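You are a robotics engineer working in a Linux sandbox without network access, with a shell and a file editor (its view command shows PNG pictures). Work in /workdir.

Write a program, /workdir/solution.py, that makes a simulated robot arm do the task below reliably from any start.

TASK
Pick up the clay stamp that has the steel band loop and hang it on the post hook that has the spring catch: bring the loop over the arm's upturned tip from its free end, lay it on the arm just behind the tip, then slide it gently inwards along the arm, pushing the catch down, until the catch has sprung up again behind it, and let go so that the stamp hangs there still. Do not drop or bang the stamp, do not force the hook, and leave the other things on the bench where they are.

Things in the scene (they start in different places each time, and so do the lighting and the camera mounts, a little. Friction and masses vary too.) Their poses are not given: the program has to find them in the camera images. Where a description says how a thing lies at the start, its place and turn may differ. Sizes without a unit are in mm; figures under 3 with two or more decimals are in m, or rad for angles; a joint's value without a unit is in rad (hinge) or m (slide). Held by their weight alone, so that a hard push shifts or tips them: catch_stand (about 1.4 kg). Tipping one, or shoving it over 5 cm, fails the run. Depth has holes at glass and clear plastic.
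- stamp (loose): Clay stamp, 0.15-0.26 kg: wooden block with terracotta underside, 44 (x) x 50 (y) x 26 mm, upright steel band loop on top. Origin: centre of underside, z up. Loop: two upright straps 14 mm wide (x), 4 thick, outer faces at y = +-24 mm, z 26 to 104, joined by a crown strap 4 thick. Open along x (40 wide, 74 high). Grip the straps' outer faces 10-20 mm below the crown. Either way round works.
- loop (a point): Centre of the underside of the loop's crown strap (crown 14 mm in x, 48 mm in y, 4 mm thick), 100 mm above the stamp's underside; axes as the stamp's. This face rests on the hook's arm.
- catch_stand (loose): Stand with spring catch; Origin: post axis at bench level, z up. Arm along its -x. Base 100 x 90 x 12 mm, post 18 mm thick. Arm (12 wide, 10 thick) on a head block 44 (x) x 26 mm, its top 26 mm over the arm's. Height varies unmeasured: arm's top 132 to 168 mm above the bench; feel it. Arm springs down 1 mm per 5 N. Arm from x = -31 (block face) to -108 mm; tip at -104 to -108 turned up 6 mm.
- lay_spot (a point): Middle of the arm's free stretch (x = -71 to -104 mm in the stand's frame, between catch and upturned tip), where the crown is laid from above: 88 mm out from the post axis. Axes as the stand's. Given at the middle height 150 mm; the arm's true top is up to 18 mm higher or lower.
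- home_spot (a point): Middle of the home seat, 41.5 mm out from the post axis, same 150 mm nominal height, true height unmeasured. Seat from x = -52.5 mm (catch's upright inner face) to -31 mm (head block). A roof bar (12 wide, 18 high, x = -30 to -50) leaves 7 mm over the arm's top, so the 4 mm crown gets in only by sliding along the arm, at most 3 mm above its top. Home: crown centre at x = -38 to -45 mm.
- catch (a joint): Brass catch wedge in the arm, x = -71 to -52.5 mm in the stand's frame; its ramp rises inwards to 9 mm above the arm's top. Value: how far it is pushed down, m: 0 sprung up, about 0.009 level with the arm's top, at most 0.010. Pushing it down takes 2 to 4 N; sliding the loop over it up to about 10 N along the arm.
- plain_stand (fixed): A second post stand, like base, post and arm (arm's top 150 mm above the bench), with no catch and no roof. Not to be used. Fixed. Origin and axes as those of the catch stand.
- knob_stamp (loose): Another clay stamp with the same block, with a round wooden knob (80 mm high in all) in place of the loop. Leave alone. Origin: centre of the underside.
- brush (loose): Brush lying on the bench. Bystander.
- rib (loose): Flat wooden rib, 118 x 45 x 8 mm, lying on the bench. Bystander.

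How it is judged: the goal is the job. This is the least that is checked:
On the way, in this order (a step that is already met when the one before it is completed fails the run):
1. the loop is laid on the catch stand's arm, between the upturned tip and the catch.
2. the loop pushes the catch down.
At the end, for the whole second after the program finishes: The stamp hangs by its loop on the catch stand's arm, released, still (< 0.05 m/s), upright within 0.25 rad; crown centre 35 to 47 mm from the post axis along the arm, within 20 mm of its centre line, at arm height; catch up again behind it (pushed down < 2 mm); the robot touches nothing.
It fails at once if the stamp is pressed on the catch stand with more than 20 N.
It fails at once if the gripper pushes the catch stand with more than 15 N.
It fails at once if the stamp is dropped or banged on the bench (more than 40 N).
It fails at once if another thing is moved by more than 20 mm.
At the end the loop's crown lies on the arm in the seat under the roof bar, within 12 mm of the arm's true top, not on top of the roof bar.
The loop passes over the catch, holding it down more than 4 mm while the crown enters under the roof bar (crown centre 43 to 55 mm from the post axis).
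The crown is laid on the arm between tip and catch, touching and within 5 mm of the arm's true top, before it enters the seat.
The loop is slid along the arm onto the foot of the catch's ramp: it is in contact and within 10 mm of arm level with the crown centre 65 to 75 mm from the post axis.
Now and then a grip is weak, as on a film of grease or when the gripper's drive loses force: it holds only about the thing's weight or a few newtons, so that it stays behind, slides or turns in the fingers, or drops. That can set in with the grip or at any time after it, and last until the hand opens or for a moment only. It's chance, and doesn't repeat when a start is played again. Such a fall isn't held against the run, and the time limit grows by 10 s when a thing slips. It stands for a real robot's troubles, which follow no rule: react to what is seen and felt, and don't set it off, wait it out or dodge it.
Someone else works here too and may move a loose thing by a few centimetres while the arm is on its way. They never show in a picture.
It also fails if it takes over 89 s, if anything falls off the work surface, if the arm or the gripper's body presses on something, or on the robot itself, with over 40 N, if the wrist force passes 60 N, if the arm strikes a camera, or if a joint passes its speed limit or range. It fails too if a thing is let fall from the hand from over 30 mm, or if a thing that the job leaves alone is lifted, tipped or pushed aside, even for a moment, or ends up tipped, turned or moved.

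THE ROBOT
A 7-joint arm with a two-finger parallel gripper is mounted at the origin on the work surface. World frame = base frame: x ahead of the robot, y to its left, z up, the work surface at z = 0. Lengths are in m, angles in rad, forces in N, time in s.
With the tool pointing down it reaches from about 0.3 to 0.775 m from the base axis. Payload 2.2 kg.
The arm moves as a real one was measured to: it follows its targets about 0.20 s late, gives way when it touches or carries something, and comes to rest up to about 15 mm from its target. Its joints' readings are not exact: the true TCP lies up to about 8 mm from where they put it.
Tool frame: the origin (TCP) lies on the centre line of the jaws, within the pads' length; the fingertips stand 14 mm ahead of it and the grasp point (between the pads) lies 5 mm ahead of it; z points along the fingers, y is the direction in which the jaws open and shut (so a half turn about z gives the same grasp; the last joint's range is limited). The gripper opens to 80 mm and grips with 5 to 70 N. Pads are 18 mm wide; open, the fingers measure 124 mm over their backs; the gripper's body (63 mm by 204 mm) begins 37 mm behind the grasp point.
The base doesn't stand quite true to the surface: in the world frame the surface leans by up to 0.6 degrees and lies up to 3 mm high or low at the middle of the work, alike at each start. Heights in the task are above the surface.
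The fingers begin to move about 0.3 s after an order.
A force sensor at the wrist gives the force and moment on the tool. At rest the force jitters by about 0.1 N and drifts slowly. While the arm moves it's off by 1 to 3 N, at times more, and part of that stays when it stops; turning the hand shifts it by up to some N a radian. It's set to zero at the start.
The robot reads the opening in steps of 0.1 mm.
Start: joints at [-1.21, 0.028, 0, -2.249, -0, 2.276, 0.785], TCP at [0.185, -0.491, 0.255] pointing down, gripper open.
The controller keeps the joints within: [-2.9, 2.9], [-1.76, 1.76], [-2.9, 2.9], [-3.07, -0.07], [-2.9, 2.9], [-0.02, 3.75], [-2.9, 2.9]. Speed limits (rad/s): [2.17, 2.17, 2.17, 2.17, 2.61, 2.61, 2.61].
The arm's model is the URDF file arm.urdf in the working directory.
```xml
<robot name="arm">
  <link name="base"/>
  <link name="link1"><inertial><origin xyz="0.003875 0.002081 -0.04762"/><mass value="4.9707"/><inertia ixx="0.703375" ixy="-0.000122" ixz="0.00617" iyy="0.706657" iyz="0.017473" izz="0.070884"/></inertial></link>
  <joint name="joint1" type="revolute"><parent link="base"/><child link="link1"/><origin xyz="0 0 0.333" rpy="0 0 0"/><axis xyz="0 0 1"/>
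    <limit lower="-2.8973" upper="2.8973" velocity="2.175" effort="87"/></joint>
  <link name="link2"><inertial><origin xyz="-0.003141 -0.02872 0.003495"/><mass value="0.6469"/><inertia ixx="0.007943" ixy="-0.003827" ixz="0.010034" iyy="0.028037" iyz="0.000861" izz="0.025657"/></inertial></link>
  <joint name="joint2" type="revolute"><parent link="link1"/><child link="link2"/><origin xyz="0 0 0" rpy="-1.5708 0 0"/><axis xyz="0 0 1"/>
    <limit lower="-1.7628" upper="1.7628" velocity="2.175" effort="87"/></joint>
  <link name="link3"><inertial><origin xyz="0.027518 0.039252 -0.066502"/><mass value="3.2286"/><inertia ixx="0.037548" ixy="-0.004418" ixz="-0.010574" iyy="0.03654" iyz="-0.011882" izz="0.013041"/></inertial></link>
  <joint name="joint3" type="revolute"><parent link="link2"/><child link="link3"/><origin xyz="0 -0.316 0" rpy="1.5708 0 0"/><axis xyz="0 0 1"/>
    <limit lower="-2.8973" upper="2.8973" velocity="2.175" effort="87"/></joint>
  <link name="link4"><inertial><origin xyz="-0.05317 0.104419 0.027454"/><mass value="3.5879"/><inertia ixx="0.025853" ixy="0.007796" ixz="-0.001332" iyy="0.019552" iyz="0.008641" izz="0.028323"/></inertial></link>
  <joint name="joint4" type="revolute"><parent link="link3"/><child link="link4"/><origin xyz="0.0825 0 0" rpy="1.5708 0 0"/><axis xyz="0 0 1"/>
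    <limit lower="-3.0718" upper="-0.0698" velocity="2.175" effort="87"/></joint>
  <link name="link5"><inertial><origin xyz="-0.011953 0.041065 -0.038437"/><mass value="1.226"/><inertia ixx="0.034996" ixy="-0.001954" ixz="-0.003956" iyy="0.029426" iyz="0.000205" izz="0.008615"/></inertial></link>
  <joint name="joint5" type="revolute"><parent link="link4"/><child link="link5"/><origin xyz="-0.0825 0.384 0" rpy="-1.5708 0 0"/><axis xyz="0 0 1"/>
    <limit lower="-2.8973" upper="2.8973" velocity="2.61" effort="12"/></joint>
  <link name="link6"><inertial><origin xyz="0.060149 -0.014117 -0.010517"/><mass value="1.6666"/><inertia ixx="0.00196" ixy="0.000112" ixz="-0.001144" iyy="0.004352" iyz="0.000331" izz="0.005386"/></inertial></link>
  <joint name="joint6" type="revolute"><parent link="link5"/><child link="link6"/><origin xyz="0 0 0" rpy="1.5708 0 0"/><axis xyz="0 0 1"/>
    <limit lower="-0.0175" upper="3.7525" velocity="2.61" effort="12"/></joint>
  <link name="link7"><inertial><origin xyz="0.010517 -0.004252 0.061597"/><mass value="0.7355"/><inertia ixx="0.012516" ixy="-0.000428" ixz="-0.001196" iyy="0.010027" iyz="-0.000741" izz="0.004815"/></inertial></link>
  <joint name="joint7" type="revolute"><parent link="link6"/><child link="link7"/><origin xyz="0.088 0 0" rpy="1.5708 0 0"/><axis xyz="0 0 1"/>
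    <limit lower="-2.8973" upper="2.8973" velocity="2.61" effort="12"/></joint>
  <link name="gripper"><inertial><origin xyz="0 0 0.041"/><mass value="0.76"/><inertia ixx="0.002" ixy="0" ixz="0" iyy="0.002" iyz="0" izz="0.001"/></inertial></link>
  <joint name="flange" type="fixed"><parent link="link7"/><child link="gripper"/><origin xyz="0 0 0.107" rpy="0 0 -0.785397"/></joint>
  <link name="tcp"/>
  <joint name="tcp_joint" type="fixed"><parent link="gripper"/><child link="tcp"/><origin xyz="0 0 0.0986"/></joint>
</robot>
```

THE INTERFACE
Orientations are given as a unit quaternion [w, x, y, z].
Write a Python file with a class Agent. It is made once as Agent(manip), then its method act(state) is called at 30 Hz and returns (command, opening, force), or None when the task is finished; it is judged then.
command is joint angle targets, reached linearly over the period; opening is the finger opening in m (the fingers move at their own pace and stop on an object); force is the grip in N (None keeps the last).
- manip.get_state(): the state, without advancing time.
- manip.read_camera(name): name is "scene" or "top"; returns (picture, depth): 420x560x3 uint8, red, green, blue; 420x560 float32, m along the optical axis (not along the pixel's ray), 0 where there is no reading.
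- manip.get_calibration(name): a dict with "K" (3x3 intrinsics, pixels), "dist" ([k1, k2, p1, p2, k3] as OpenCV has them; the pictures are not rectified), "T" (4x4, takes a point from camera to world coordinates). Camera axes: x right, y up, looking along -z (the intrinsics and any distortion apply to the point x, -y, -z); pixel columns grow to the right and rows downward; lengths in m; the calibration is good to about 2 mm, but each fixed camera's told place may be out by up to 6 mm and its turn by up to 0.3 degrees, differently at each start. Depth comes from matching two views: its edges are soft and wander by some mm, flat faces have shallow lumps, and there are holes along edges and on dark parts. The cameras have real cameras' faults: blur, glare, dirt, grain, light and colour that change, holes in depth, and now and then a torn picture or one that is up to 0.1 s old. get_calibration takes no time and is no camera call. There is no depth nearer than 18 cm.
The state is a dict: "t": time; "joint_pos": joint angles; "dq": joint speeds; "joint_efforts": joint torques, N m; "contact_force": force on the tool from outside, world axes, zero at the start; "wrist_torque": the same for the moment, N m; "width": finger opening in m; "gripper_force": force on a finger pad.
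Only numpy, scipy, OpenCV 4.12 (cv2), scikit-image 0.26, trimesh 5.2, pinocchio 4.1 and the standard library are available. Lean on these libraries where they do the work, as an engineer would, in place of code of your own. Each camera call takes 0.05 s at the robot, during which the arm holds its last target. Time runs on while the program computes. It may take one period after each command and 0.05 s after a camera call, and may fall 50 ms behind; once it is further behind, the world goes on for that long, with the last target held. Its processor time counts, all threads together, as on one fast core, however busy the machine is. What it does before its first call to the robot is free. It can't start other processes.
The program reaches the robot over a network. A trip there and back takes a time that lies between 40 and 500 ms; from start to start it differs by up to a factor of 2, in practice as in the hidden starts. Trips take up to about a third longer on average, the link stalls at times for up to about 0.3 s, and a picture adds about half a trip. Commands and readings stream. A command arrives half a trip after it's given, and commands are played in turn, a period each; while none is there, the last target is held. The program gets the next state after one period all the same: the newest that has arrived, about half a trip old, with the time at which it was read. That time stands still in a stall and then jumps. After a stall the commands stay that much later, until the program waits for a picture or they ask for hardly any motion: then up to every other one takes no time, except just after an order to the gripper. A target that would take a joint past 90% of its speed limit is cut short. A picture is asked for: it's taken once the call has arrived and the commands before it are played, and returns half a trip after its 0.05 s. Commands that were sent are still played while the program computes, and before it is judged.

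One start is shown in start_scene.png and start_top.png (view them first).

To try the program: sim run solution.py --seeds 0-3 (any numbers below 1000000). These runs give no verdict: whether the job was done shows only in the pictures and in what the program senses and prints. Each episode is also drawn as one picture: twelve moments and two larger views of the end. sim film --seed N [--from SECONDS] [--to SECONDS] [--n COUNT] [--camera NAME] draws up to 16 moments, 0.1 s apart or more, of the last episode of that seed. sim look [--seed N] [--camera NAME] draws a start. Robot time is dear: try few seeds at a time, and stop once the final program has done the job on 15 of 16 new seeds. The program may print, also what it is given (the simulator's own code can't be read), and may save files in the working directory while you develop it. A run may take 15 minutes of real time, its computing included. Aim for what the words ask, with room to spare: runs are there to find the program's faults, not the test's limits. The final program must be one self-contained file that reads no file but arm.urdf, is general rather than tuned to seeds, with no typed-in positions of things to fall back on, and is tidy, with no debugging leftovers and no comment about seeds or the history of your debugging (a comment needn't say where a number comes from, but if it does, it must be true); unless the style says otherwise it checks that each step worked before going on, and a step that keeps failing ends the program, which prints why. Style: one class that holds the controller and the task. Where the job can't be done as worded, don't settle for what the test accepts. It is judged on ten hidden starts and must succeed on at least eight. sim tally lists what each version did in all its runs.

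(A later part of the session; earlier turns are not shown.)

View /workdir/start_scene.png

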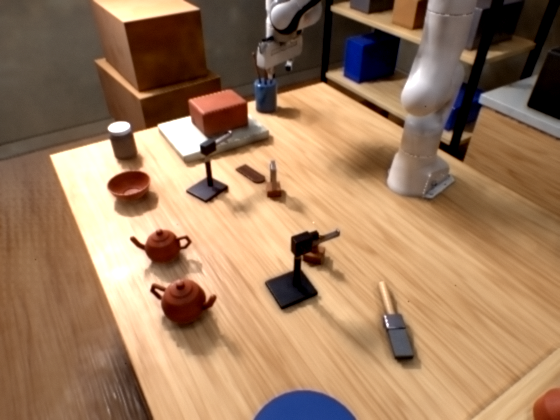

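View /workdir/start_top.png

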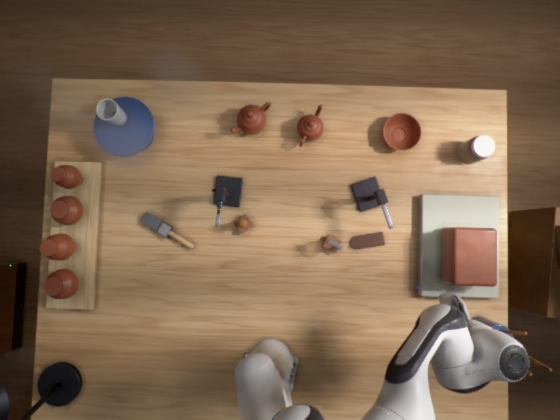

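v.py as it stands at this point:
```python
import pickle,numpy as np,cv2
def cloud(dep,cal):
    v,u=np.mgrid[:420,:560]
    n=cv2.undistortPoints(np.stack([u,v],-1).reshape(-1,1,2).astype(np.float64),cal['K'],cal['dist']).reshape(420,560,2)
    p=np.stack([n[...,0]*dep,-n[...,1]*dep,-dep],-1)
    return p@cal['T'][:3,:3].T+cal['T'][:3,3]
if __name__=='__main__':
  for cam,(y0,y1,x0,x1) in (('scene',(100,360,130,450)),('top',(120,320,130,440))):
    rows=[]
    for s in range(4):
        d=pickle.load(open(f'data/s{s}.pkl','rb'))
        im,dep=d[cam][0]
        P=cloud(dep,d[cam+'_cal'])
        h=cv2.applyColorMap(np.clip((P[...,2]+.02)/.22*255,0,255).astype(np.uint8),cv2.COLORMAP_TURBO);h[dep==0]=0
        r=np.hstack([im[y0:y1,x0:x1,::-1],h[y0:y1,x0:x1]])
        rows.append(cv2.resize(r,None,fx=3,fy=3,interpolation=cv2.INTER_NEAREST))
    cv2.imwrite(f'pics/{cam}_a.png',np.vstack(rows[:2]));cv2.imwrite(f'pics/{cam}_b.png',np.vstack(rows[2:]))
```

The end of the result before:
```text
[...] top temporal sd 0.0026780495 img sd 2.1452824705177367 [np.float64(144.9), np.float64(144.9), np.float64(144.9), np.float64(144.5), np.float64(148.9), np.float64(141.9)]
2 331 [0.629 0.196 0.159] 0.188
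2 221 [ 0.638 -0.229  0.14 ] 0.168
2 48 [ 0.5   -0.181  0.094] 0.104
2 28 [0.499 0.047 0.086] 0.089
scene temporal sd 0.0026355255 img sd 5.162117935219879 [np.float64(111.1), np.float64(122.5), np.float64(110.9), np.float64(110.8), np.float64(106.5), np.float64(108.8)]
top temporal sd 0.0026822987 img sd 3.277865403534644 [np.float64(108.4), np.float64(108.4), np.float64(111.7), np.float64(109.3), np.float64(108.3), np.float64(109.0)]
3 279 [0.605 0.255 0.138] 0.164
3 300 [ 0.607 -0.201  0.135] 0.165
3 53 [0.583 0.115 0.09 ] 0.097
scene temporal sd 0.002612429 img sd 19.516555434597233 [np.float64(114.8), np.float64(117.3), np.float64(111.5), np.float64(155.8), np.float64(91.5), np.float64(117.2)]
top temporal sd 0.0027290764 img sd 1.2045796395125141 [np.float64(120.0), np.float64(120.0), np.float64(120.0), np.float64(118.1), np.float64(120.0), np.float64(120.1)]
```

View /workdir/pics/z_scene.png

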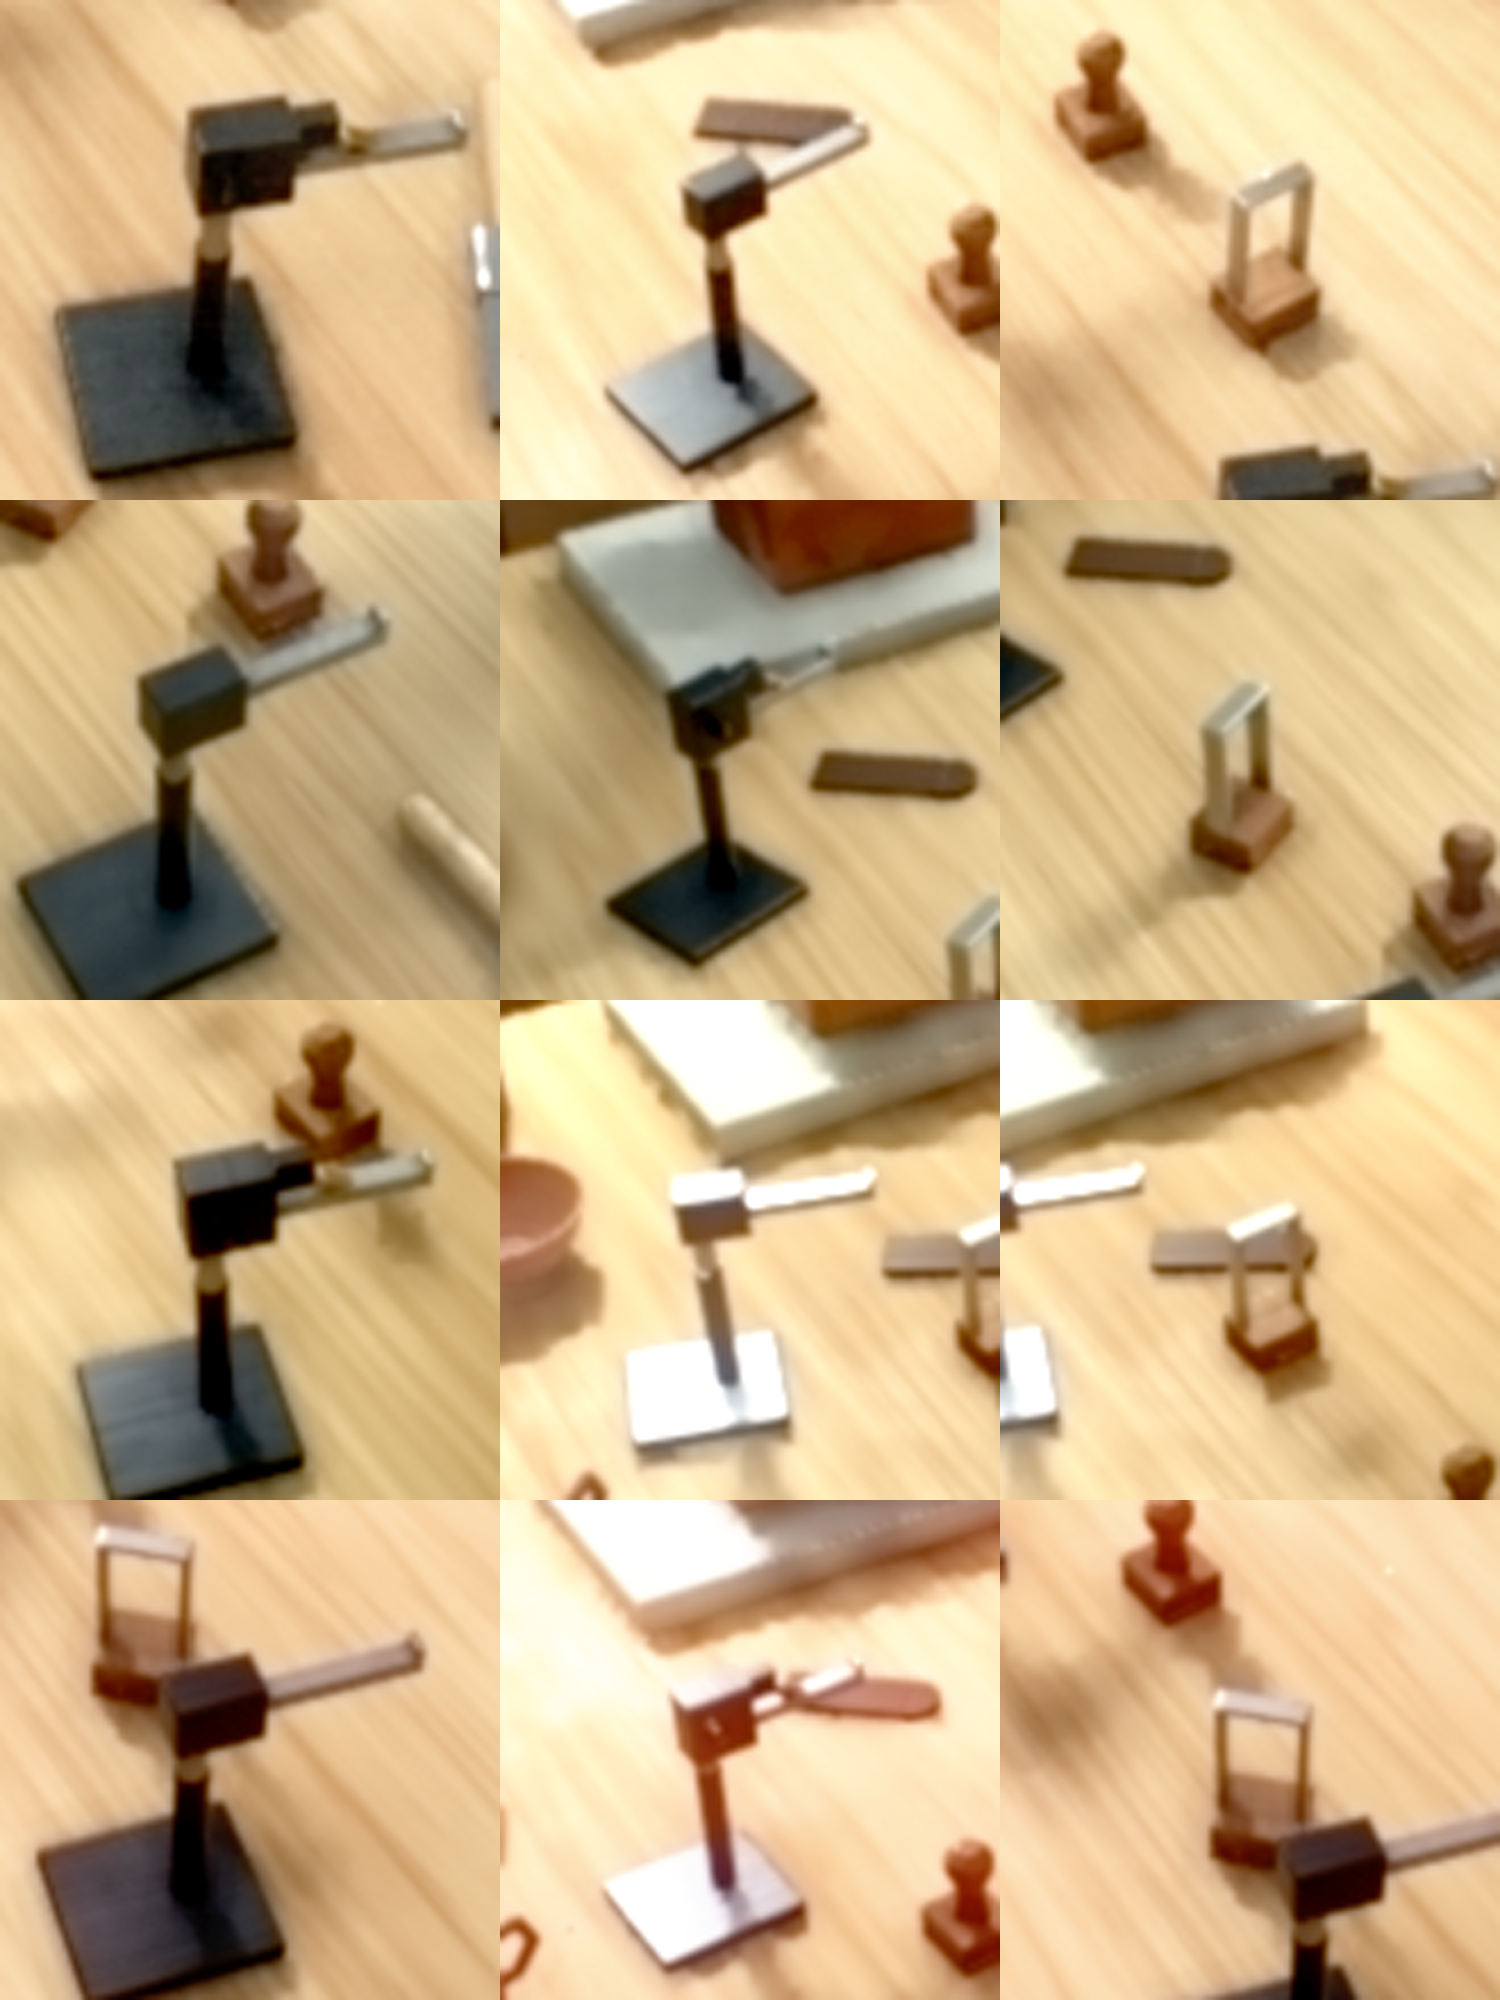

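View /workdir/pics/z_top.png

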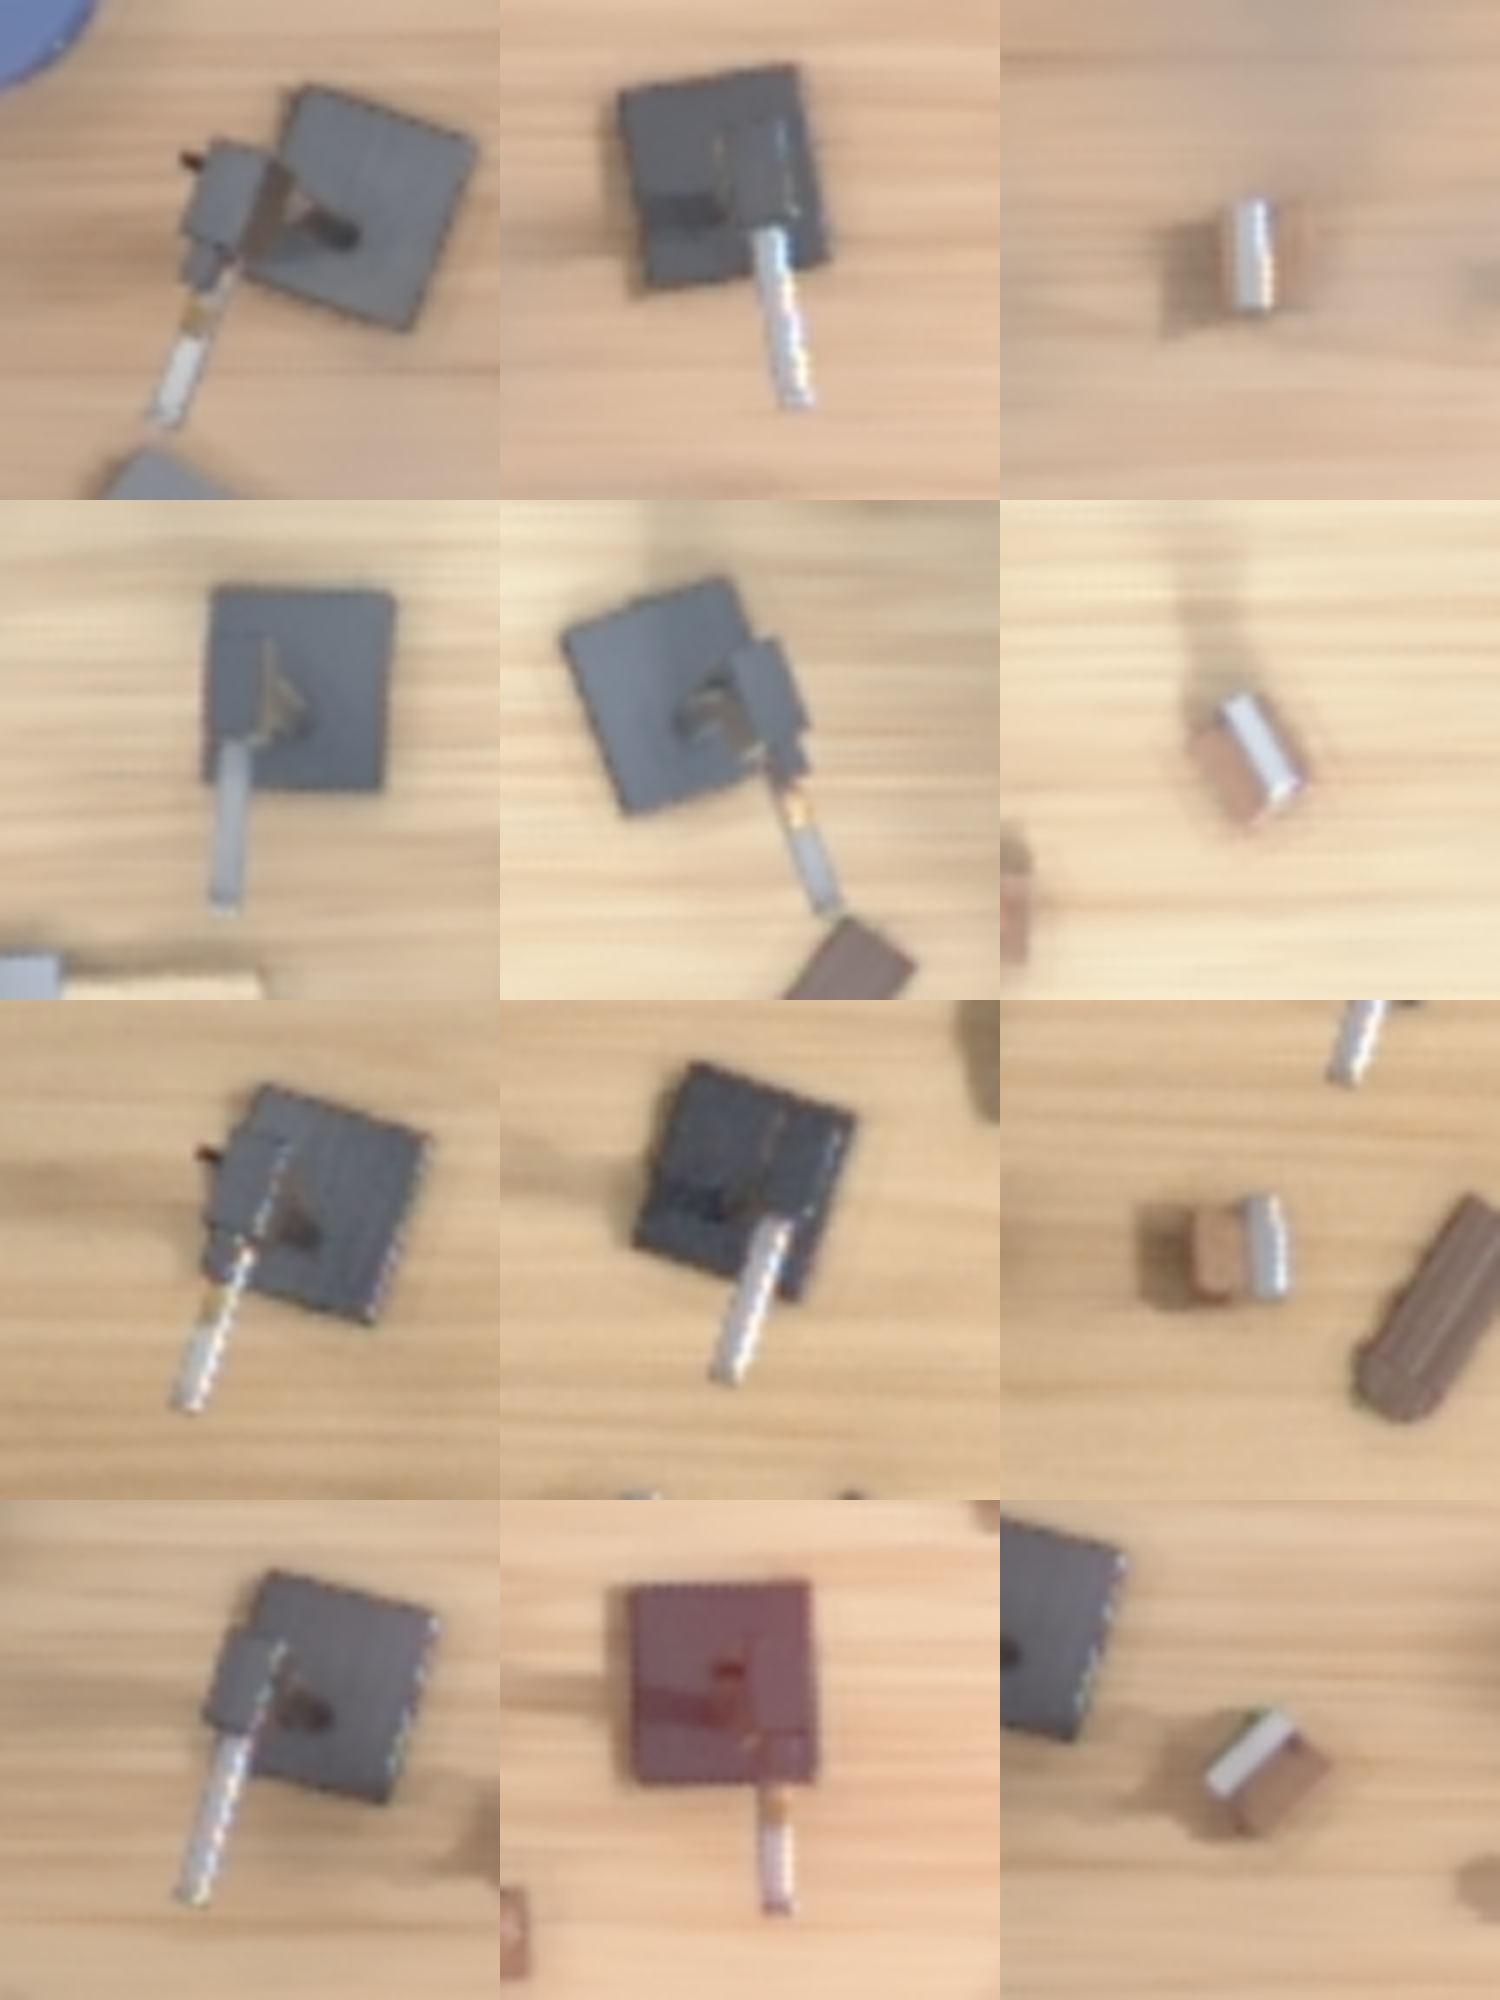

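```bash
cd /workdir; cat > per.py <<'E'
import pickle,numpy as np,cv2,itertools,time
from scipy import ndimage as ni, optimize as op
from scipy.spatial.transform import Rotation as Rot
import warnings;warnings.simplefilter('ignore')
def rz(a): return Rot.from_euler('z',a).as_matrix()
class Cam:
    def __init__(s,cal,frames):
        s.K,s.dist,s.T=cal['K'],cal['dist'],cal['T'].copy()
        s.maps=cv2.initUndistortRectifyMap(s.K,s.dist,None,s.K,(560,420),cv2.CV_32FC1)
        v,u=np.mgrid[:420,:560]
        s.rays=np.stack([(u-s.K[0,2])/s.K[0,0],-(v-s.K[1,2])/s.K[1,1],-np.ones(u.shape)],-1)
        s.set(frames)
        P=s.cloud()[::3,::3].reshape(-1,3)
        P=P[(np.hypot(P[:,0],P[:,1])<.75)&(P[:,0]>.25)&(abs(P[:,1])<.4)&(abs(P[:,2])<.03)]
        A=np.c_[P[:,:2]-[.5,0],np.ones(len(P))];k=np.ones(len(P),bool)
        for tol in(.01,.006,.004,.004):
            c=np.linalg.lstsq(A[k],P[k,2],rcond=None)[0];k=abs(A@c-P[:,2])<tol
        s.plane=c;s.rms=np.std((A@c-P[:,2])[k])
        R=Rot.from_rotvec([-c[1],c[0],0]).as_matrix()
        s.T[:3,:3]=R@s.T[:3,:3];s.T[:3,3]=R@(s.T[:3,3]-[.5,0,c[2]])+[.5,0,0]
    def set(s,frames):
        im=np.median([f[0].astype(np.float32)*128/f[0].mean() for f in frames],0).astype(np.float32)
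        s.im=cv2.remap(im,*s.maps,cv2.INTER_CUBIC)
        D=np.stack([f[1] for f in frames]);D=np.where(D>0,D,np.nan)
        s.dep=cv2.remap(np.nanmedian(D,0),*s.maps,cv2.INTER_NEAREST)
        g=cv2.GaussianBlur(s.im,(0,0),.5)
        s.gx=cv2.Scharr(g,-1,1,0)/32;s.gy=cv2.Scharr(g,-1,0,1)/32
    def cloud(s): return (s.rays*s.dep[...,None])@s.T[:3,:3].T+s.T[:3,3]
    def proj(s,P):
        p=(P-s.T[:3,3])@s.T[:3,:3];d=-p[...,2]
        return np.stack([s.K[0,2]+s.K[0,0]*p[...,0]/d,s.K[1,2]-s.K[1,1]*p[...,1]/d],-1),d
def stand(h,catch=True,bx=15,hb=-14,hx=13,ht=None,hy=13):
    ht=ht or (26 if catch else 14)
    B=[[bx-50,bx+50,-45,45,0,12],[-31,hx,-hy,hy,h+hb,h+ht],[-108,-31,-6,6,h-10,h],[-108,-104,-6,6,h,h+6]]
    if catch:B+=[[-50,-31,-6,6,h+7,h+25]]
    return np.array(B,float).reshape(-1,3,2)/1e3
STAMP=np.array([[-22,22,-25,25,0,26],[-7,7,-24,-20,26,100],[-7,7,20,24,26,100],[-7,7,-24,24,100,104]],float).reshape(-1,3,2)/1e3
def hit(B,o,d):
    t=(B[None]-o[None,None,:,None])/d[:,None,:,None]
    a=t.min(-1).max(-1);b=t.max(-1).min(-1)
    return np.where((a<b)&(b>0),a,np.inf).min(-1)
def edges(B,eye,step=.003):
    P=[];Tn=[];W=[]
    for b in B:
        for ax in range(3):
            i,j=(ax+1)%3,(ax+2)%3
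            n=max(1,int((b[ax,1]-b[ax,0])/step));ts=b[ax,0]+(np.arange(n)+.5)/n*(b[ax,1]-b[ax,0])
            for si,sj in itertools.product((0,1),(0,1)):
                fi=(eye[i]-b[i,si])*(2*si-1)>0;fj=(eye[j]-b[j,sj])*(2*sj-1)>0
                if not(fi or fj):continue
                p=np.zeros((n,3));p[:,ax]=ts;p[:,i]=b[i,si];p[:,j]=b[j,sj]
                P.append(p);Tn.append(np.tile(np.eye(3)[ax],(n,1)));W.append(np.full(n,.4 if fi and fj else 1.))
    P,Tn,W=map(np.concatenate,(P,Tn,W))
    k=hit(B,eye,P-eye)>.999
    return P[k],Tn[k],W[k]
def prep(cam,B,pose):
    R=rz(pose[2]);t=np.r_[pose[:2],0]
    return edges(B,R.T@(cam.T[:3,3]-t))
def score(cam,E,pose):
    P,Tn,W=E;R=rz(pose[2]);t=np.r_[pose[:2],0]
    uv=cam.proj(P@R.T+t)[0];d=cam.proj((P+Tn*.001)@R.T+t)[0]-uv;L=np.linalg.norm(d,axis=1);d/=L[:,None]
    m=uv.astype(np.float32)[None]
    gx=cv2.remap(cam.gx,m,None,cv2.INTER_CUBIC)[0];gy=cv2.remap(cam.gy,m,None,cv2.INTER_CUBIC)[0]
    gn=np.linalg.norm(gx*d[:,1:]-gy*d[:,:1],axis=1);gt=np.linalg.norm(gx*d[:,:1]+gy*d[:,1:],axis=1)
    w=W*L
    return (w*np.log1p(np.maximum(gn-gt,0)/10)).sum()/w.sum()
def draw(cam,B,pose,w=45,sz=450):
    P=prep(cam,B,pose)[0];uv=cam.proj(P@rz(pose[2]).T+np.r_[pose[:2],0])[0]
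    c=((uv.min(0)+uv.max(0))/2).astype(int);f=sz/2/w
    im=cv2.resize(np.clip(cv2.getRectSubPix(cam.im,(2*w,2*w),(c[0]-.5,c[1]-.5))[...,::-1],0,255).astype(np.uint8),(sz,sz),interpolation=cv2.INTER_CUBIC)
    for p in (uv-c+w+.5)*f: cv2.circle(im,(int(p[0]),int(p[1])),1,(0,255,0),-1)
    return im
def nm(f,x0,st):
    x0=np.array(x0,float);st=np.array(st)
    r=op.minimize(lambda z:-f(x0+z*st),np.zeros(len(x0)),method='Nelder-Mead',options=dict(initial_simplex=np.vstack([np.zeros(len(x0)),np.eye(len(x0))]),xatol=.03,fatol=1e-3))
    return x0+r.x*st,-r.fun
def blobs(cam):
    P=cam.cloud();r=np.hypot(P[...,0],P[...,1])
    m=(P[...,2]>.06)&(r>.3)&(r<.8)
    L,n=ni.label(ni.binary_closing(m,np.ones((3,3))),np.ones((3,3)))
    return [P[(L==i)&m] for i in range(1,n+1) if (L==i).sum()>12]
if __name__=='__main__':
  out=[];res=[]
  for s in range(4):
    d=pickle.load(open(f'data/s{s}.pkl','rb'))
    C={n:Cam(d[n+'_cal'],d[n][:3]) for n in('scene','top')}
    print(s,[(c.plane.round(4),c.rms.round(4)) for c in C.values()])
    row=[]
    for q in blobs(C['top']):
        top=np.percentile(q[:,2],92);u=q[q[:,2]>top-(.045 if top>.13 else .02)]
        c=u[:,:2].mean(0);_,sv,V=np.linalg.svd(u[:,:2]-c,full_matrices=False);sv/=len(u)**.5
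        print('  ',len(q),c.round(3),top.round(3),sv.round(4))
        if .14<top<.21 and .025<sv[0]<.045 and sv[1]<.014:
            a=V[0]*np.sign(V[0,0]);yaw=np.arctan2(a[1],a[0]);al=(u[:,:2]-c)@a
            p=c+a*(al.max()+al.min())/2+a*.0475
            catch=[[1,0],[0,1],[1,0],[0,1]][s][int(c[1]<0)]
            h=(top*1e3-24) if catch else 150
            print('   init',p,yaw,h,catch)
            for n,cam in C.items():
                best=max((nm(lambda x:score(cam,prep(cam,stand(x[3],catch),x),x),[p[0]+dx,p[1]+dy,yaw,h],[.003,.003,.04,3]) for dx,dy in((0,0),(.005,.005),(-.005,.005),(.005,-.005),(-.005,-.005))),key=lambda r:r[1])
                print('    ',n,best[0].round(4),best[1]);x=best[0];res.append((s,n,catch,x))
                row.append(draw(cam,stand(x[3],catch),x,60 if n=='scene' else 36))
    out.append(np.hstack(row))
  cv2.imwrite('pics/fit.png',np.vstack(out));pickle.dump(res,open('data/res.pkl','wb'))
E
time python per.py
```

View /workdir/pics/fit.png

```text
0 [(array([-0.0112,  0.0034, -0.0025]), np.float64(0.0019)), (array([-0.0058,  0.0033, -0.0002]), np.float64(0.0019))]
   254 [0.786 0.048] 0.085 [0.0182 0.0082]
   366 [0.596 0.318] 0.191 [0.0301 0.0077]
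   init [0.62245345 0.3075663 ] -0.3758107186978915 167.03516466316535 1
     scene [  0.6103   0.3046  -0.3379 170.5984] 1.306157393813462
     top [  0.621    0.3062  -0.3343 168.1691] 0.8403488948655929
   236 [ 0.595 -0.108] 0.162 [0.0322 0.0058]
   init [ 0.63389525 -0.10107348] 0.1734860230190789 150 0
     scene [ 6.162000e-01 -1.090000e-01  1.742000e-01  1.492293e+02] 1.5615285402105479
     top [ 6.282000e-01 -1.019000e-01  1.845000e-01  1.598425e+02] 1.0744374561272623
   75 [0.46  0.091] 0.094 [0.0138 0.0035]
   52 [ 0.465 -0.092] 0.081 [0.0068 0.006 ]
   3347 [ 0.37  -0.605] 0.138 [0.05   0.0414]
   48 [0.461 0.65 ] 0.087 [0.0088 0.0015]
   749 [0.366 0.676] 0.137 [0.019  0.0159]
   842 [0.248 0.675] 0.117 [0.0172 0.0157]
   9843 [ 0.186 -0.271] 0.595 [0.0225 0.0178]
   39 [-0.102  0.705] 0.089 [0.0058 0.003 ]
1 [(array([-0.005 ,  0.0031, -0.0105]), np.float64(0.0019)), (array([-0.0068,  0.006 ,  0.0044]), np.float64(0.002))]
   90 [0.789 0.085] 0.078 [0.0154 0.0038]
   277 [0.594 0.222] 0.162 [0.0313 0.0076]
   init [0.62846555 0.21809984] -0.1081654248722365 150 0
     scene [ 6.293000e-01  2.096000e-01 -6.180000e-02  1.495023e+02] 1.4464044273269845
     top [ 6.234000e-01  2.200000e-01 -6.720000e-02  1.464232e+02] 1.0090283131442637
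   314 [ 0.59  -0.286] 0.156 [0.0272 0.0076]
   init [ 0.6171339  -0.27535786] 0.392131511247733 131.96710195886746 1
     scene [  0.6202  -0.2925   0.3059 132.3811] 1.3774092759065586
     top [  0.6141  -0.2785   0.3048 133.1574] 1.0210389530789166
   87 [ 0.539 -0.058] 0.097 [0.0126 0.0043]
   54 [0.472 0.075] 0.08 [0.0068 0.0064]
   3242 [ 0.366 -0.596] 0.136 [0.0504 0.0421]
   124 [0.452 0.654] 0.095 [0.0122 0.0025]
   730 [0.355 0.681] 0.139 [0.0191 0.0154]
   792 [0.238 0.68 ] 0.119 [0.0171 0.0152]
   8824 [ 0.186 -0.273] 0.582 [0.0273 0.0242]
   31 [0.055 0.592] 0.445 [0.0072 0.0051]
   26 [-0.109  0.705] 0.076 [0.0053 0.0027]
2 [(array([-0.0052,  0.0065, -0.0102]), np.float64(0.0018)), (array([-0.0027,  0.0024,  0.0089]), np.float64(0.002))]
   331 [0.631 0.195] 0.179 [0.0287 0.0072]
   init [0.66297016 0.18539221] -0.2824574305204842 154.84457873889556 1
     scene [  0.6496   0.1899  -0.2732 155.7019] 1.457628025144535
     top [  0.6579   0.1865  -0.2777 151.5948] 1.0590958815148948
   234 [ 0.645 -0.229] 0.162 [0.0315 0.0058]
   init [ 0.68166903 -0.24012594] -0.2846568964912281 150 0
     scene [  0.6663  -0.2374  -0.297  150.4264] 1.488553695900326
     top [  0.6737  -0.2358  -0.3204 173.5163] 1.3398993961732335
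   64 [ 0.5   -0.181] 0.096 [0.0113 0.0033]
   49 [0.498 0.048] 0.08 [0.0067 0.006 ]
   103 [0.464 0.645] 0.087 [0.0141 0.003 ]
   3125 [ 0.376 -0.602] 0.137 [0.0506 0.0413]
   769 [0.367 0.674] 0.137 [0.0197 0.0156]
   848 [0.253 0.671] 0.118 [0.0181 0.016 ]
   8985 [ 0.187 -0.269] 0.597 [0.0232 0.0178]
   86 [-0.104  0.699] 0.108 [0.0064 0.003 ]
3 [(array([-0.004 , -0.0011, -0.0028]), np.float64(0.0019)), (array([-0.0062, -0.0019,  0.0029]), np.float64(0.002))]
   265 [0.603 0.253] 0.162 [0.0316 0.0074]
   init [0.63834009 0.24298097] -0.2845734475246428 150 0
     scene [  0.6377   0.2512  -0.2235 151.5156] 1.5304559773299589
     top [  0.6358   0.244   -0.2377 151.1295] 1.0447977126164898
   320 [ 0.616 -0.198] 0.163 [0.0246 0.008 ]
   76 [0.581 0.116] 0.094 [0.0136 0.004 ]
   47 [ 0.525 -0.08 ] 0.078 [0.007  0.0056]
   188 [0.46  0.643] 0.093 [0.0158 0.006 ]
   3150 [ 0.368 -0.611] 0.136 [0.0504 0.0409]
   753 [0.362 0.672] 0.14 [0.0195 0.0167]
   747 [0.243 0.668] 0.119 [0.0173 0.0158]
   9512 [ 0.179 -0.276] 0.601 [0.0238 0.0179]
   442 [0.044 0.577] 0.465 [0.0194 0.0046]
   192 [-0.121  0.695] 0.178 [0.0056 0.0031]
Traceback (most recent call last):
  File "/workdir/per.py", line 104, in <module>
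    cv2.imwrite('pics/fit.png',np.vstack(out));pickle.dump(res,open('data/res.pkl','wb'))
                               ~~~~~~~~~^^^^^
ValueError: all the input array dimensions except for the concatenation axis must match exactly, but along dimension 1, the array at index 0 has size 1800 and the array at index 3 has size 900

real	0m11.358s
user	0m11.712s
sys	0m0.214s
```

```text
The path /workdir/pics/fit.png does not exist. Please provide a valid path.
```

```bash
cd /workdir; sed -i 's/.025<sv\[0\]/.02<sv[0]/' per.py; python per.py >/dev/null; cat > dims.py <<'E'
from per import *
res=pickle.load(open('data/res.pkl','rb'))
for s,n,catch,x in res:
    if n!='scene':continue
    d=pickle.load(open(f'data/s{s}.pkl','rb'));cam=Cam(d[n+'_cal'],d[n])
    f=lambda z:score(cam,prep(cam,stand(z[3],catch,*z[4:]),z),z)
    z=np.r_[x,15,-14,13,26 if catch else 14,13]
    for i in range(3): z,sc=nm(f,z,[.002,.002,.02,2,2,2,2,2,1])
    print(s,catch,z[:3].round(4),z[3:].round(1),round(sc,3))
E
python dims.py
```

View /workdir/pics/fit.png

```text
0 1 [ 0.6107  0.3046 -0.3328] [170.4  14.7 -16.1  12.1  26.2  12.1] 1.341
0 0 [ 0.6161 -0.1089  0.1845] [149.   15.2 -14.7  12.9  12.4  13.1] 1.573
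1 0 [ 0.6292  0.2099 -0.0596] [149.7  16.2 -15.3  12.2  12.8  13.5] 1.465
1 1 [ 0.6203 -0.2925  0.3107] [132.   15.7 -13.4  11.8  26.1  12.9] 1.399
2 1 [ 0.6495  0.1899 -0.2728] [155.8  15.2 -14.5  12.8  26.7  13. ] 1.463
2 0 [ 0.6661 -0.2376 -0.3037] [150.3  15.4 -15.5  12.4  14.9  14.1] 1.525
3 0 [ 0.6386  0.2515 -0.2266] [152.9  14.4 -18.   12.2  13.9  11.6] 1.562
3 1 [ 0.6397 -0.1952  0.0645] [136.3  15.1 -15.4  10.8  27.7  13.9] 1.3
```

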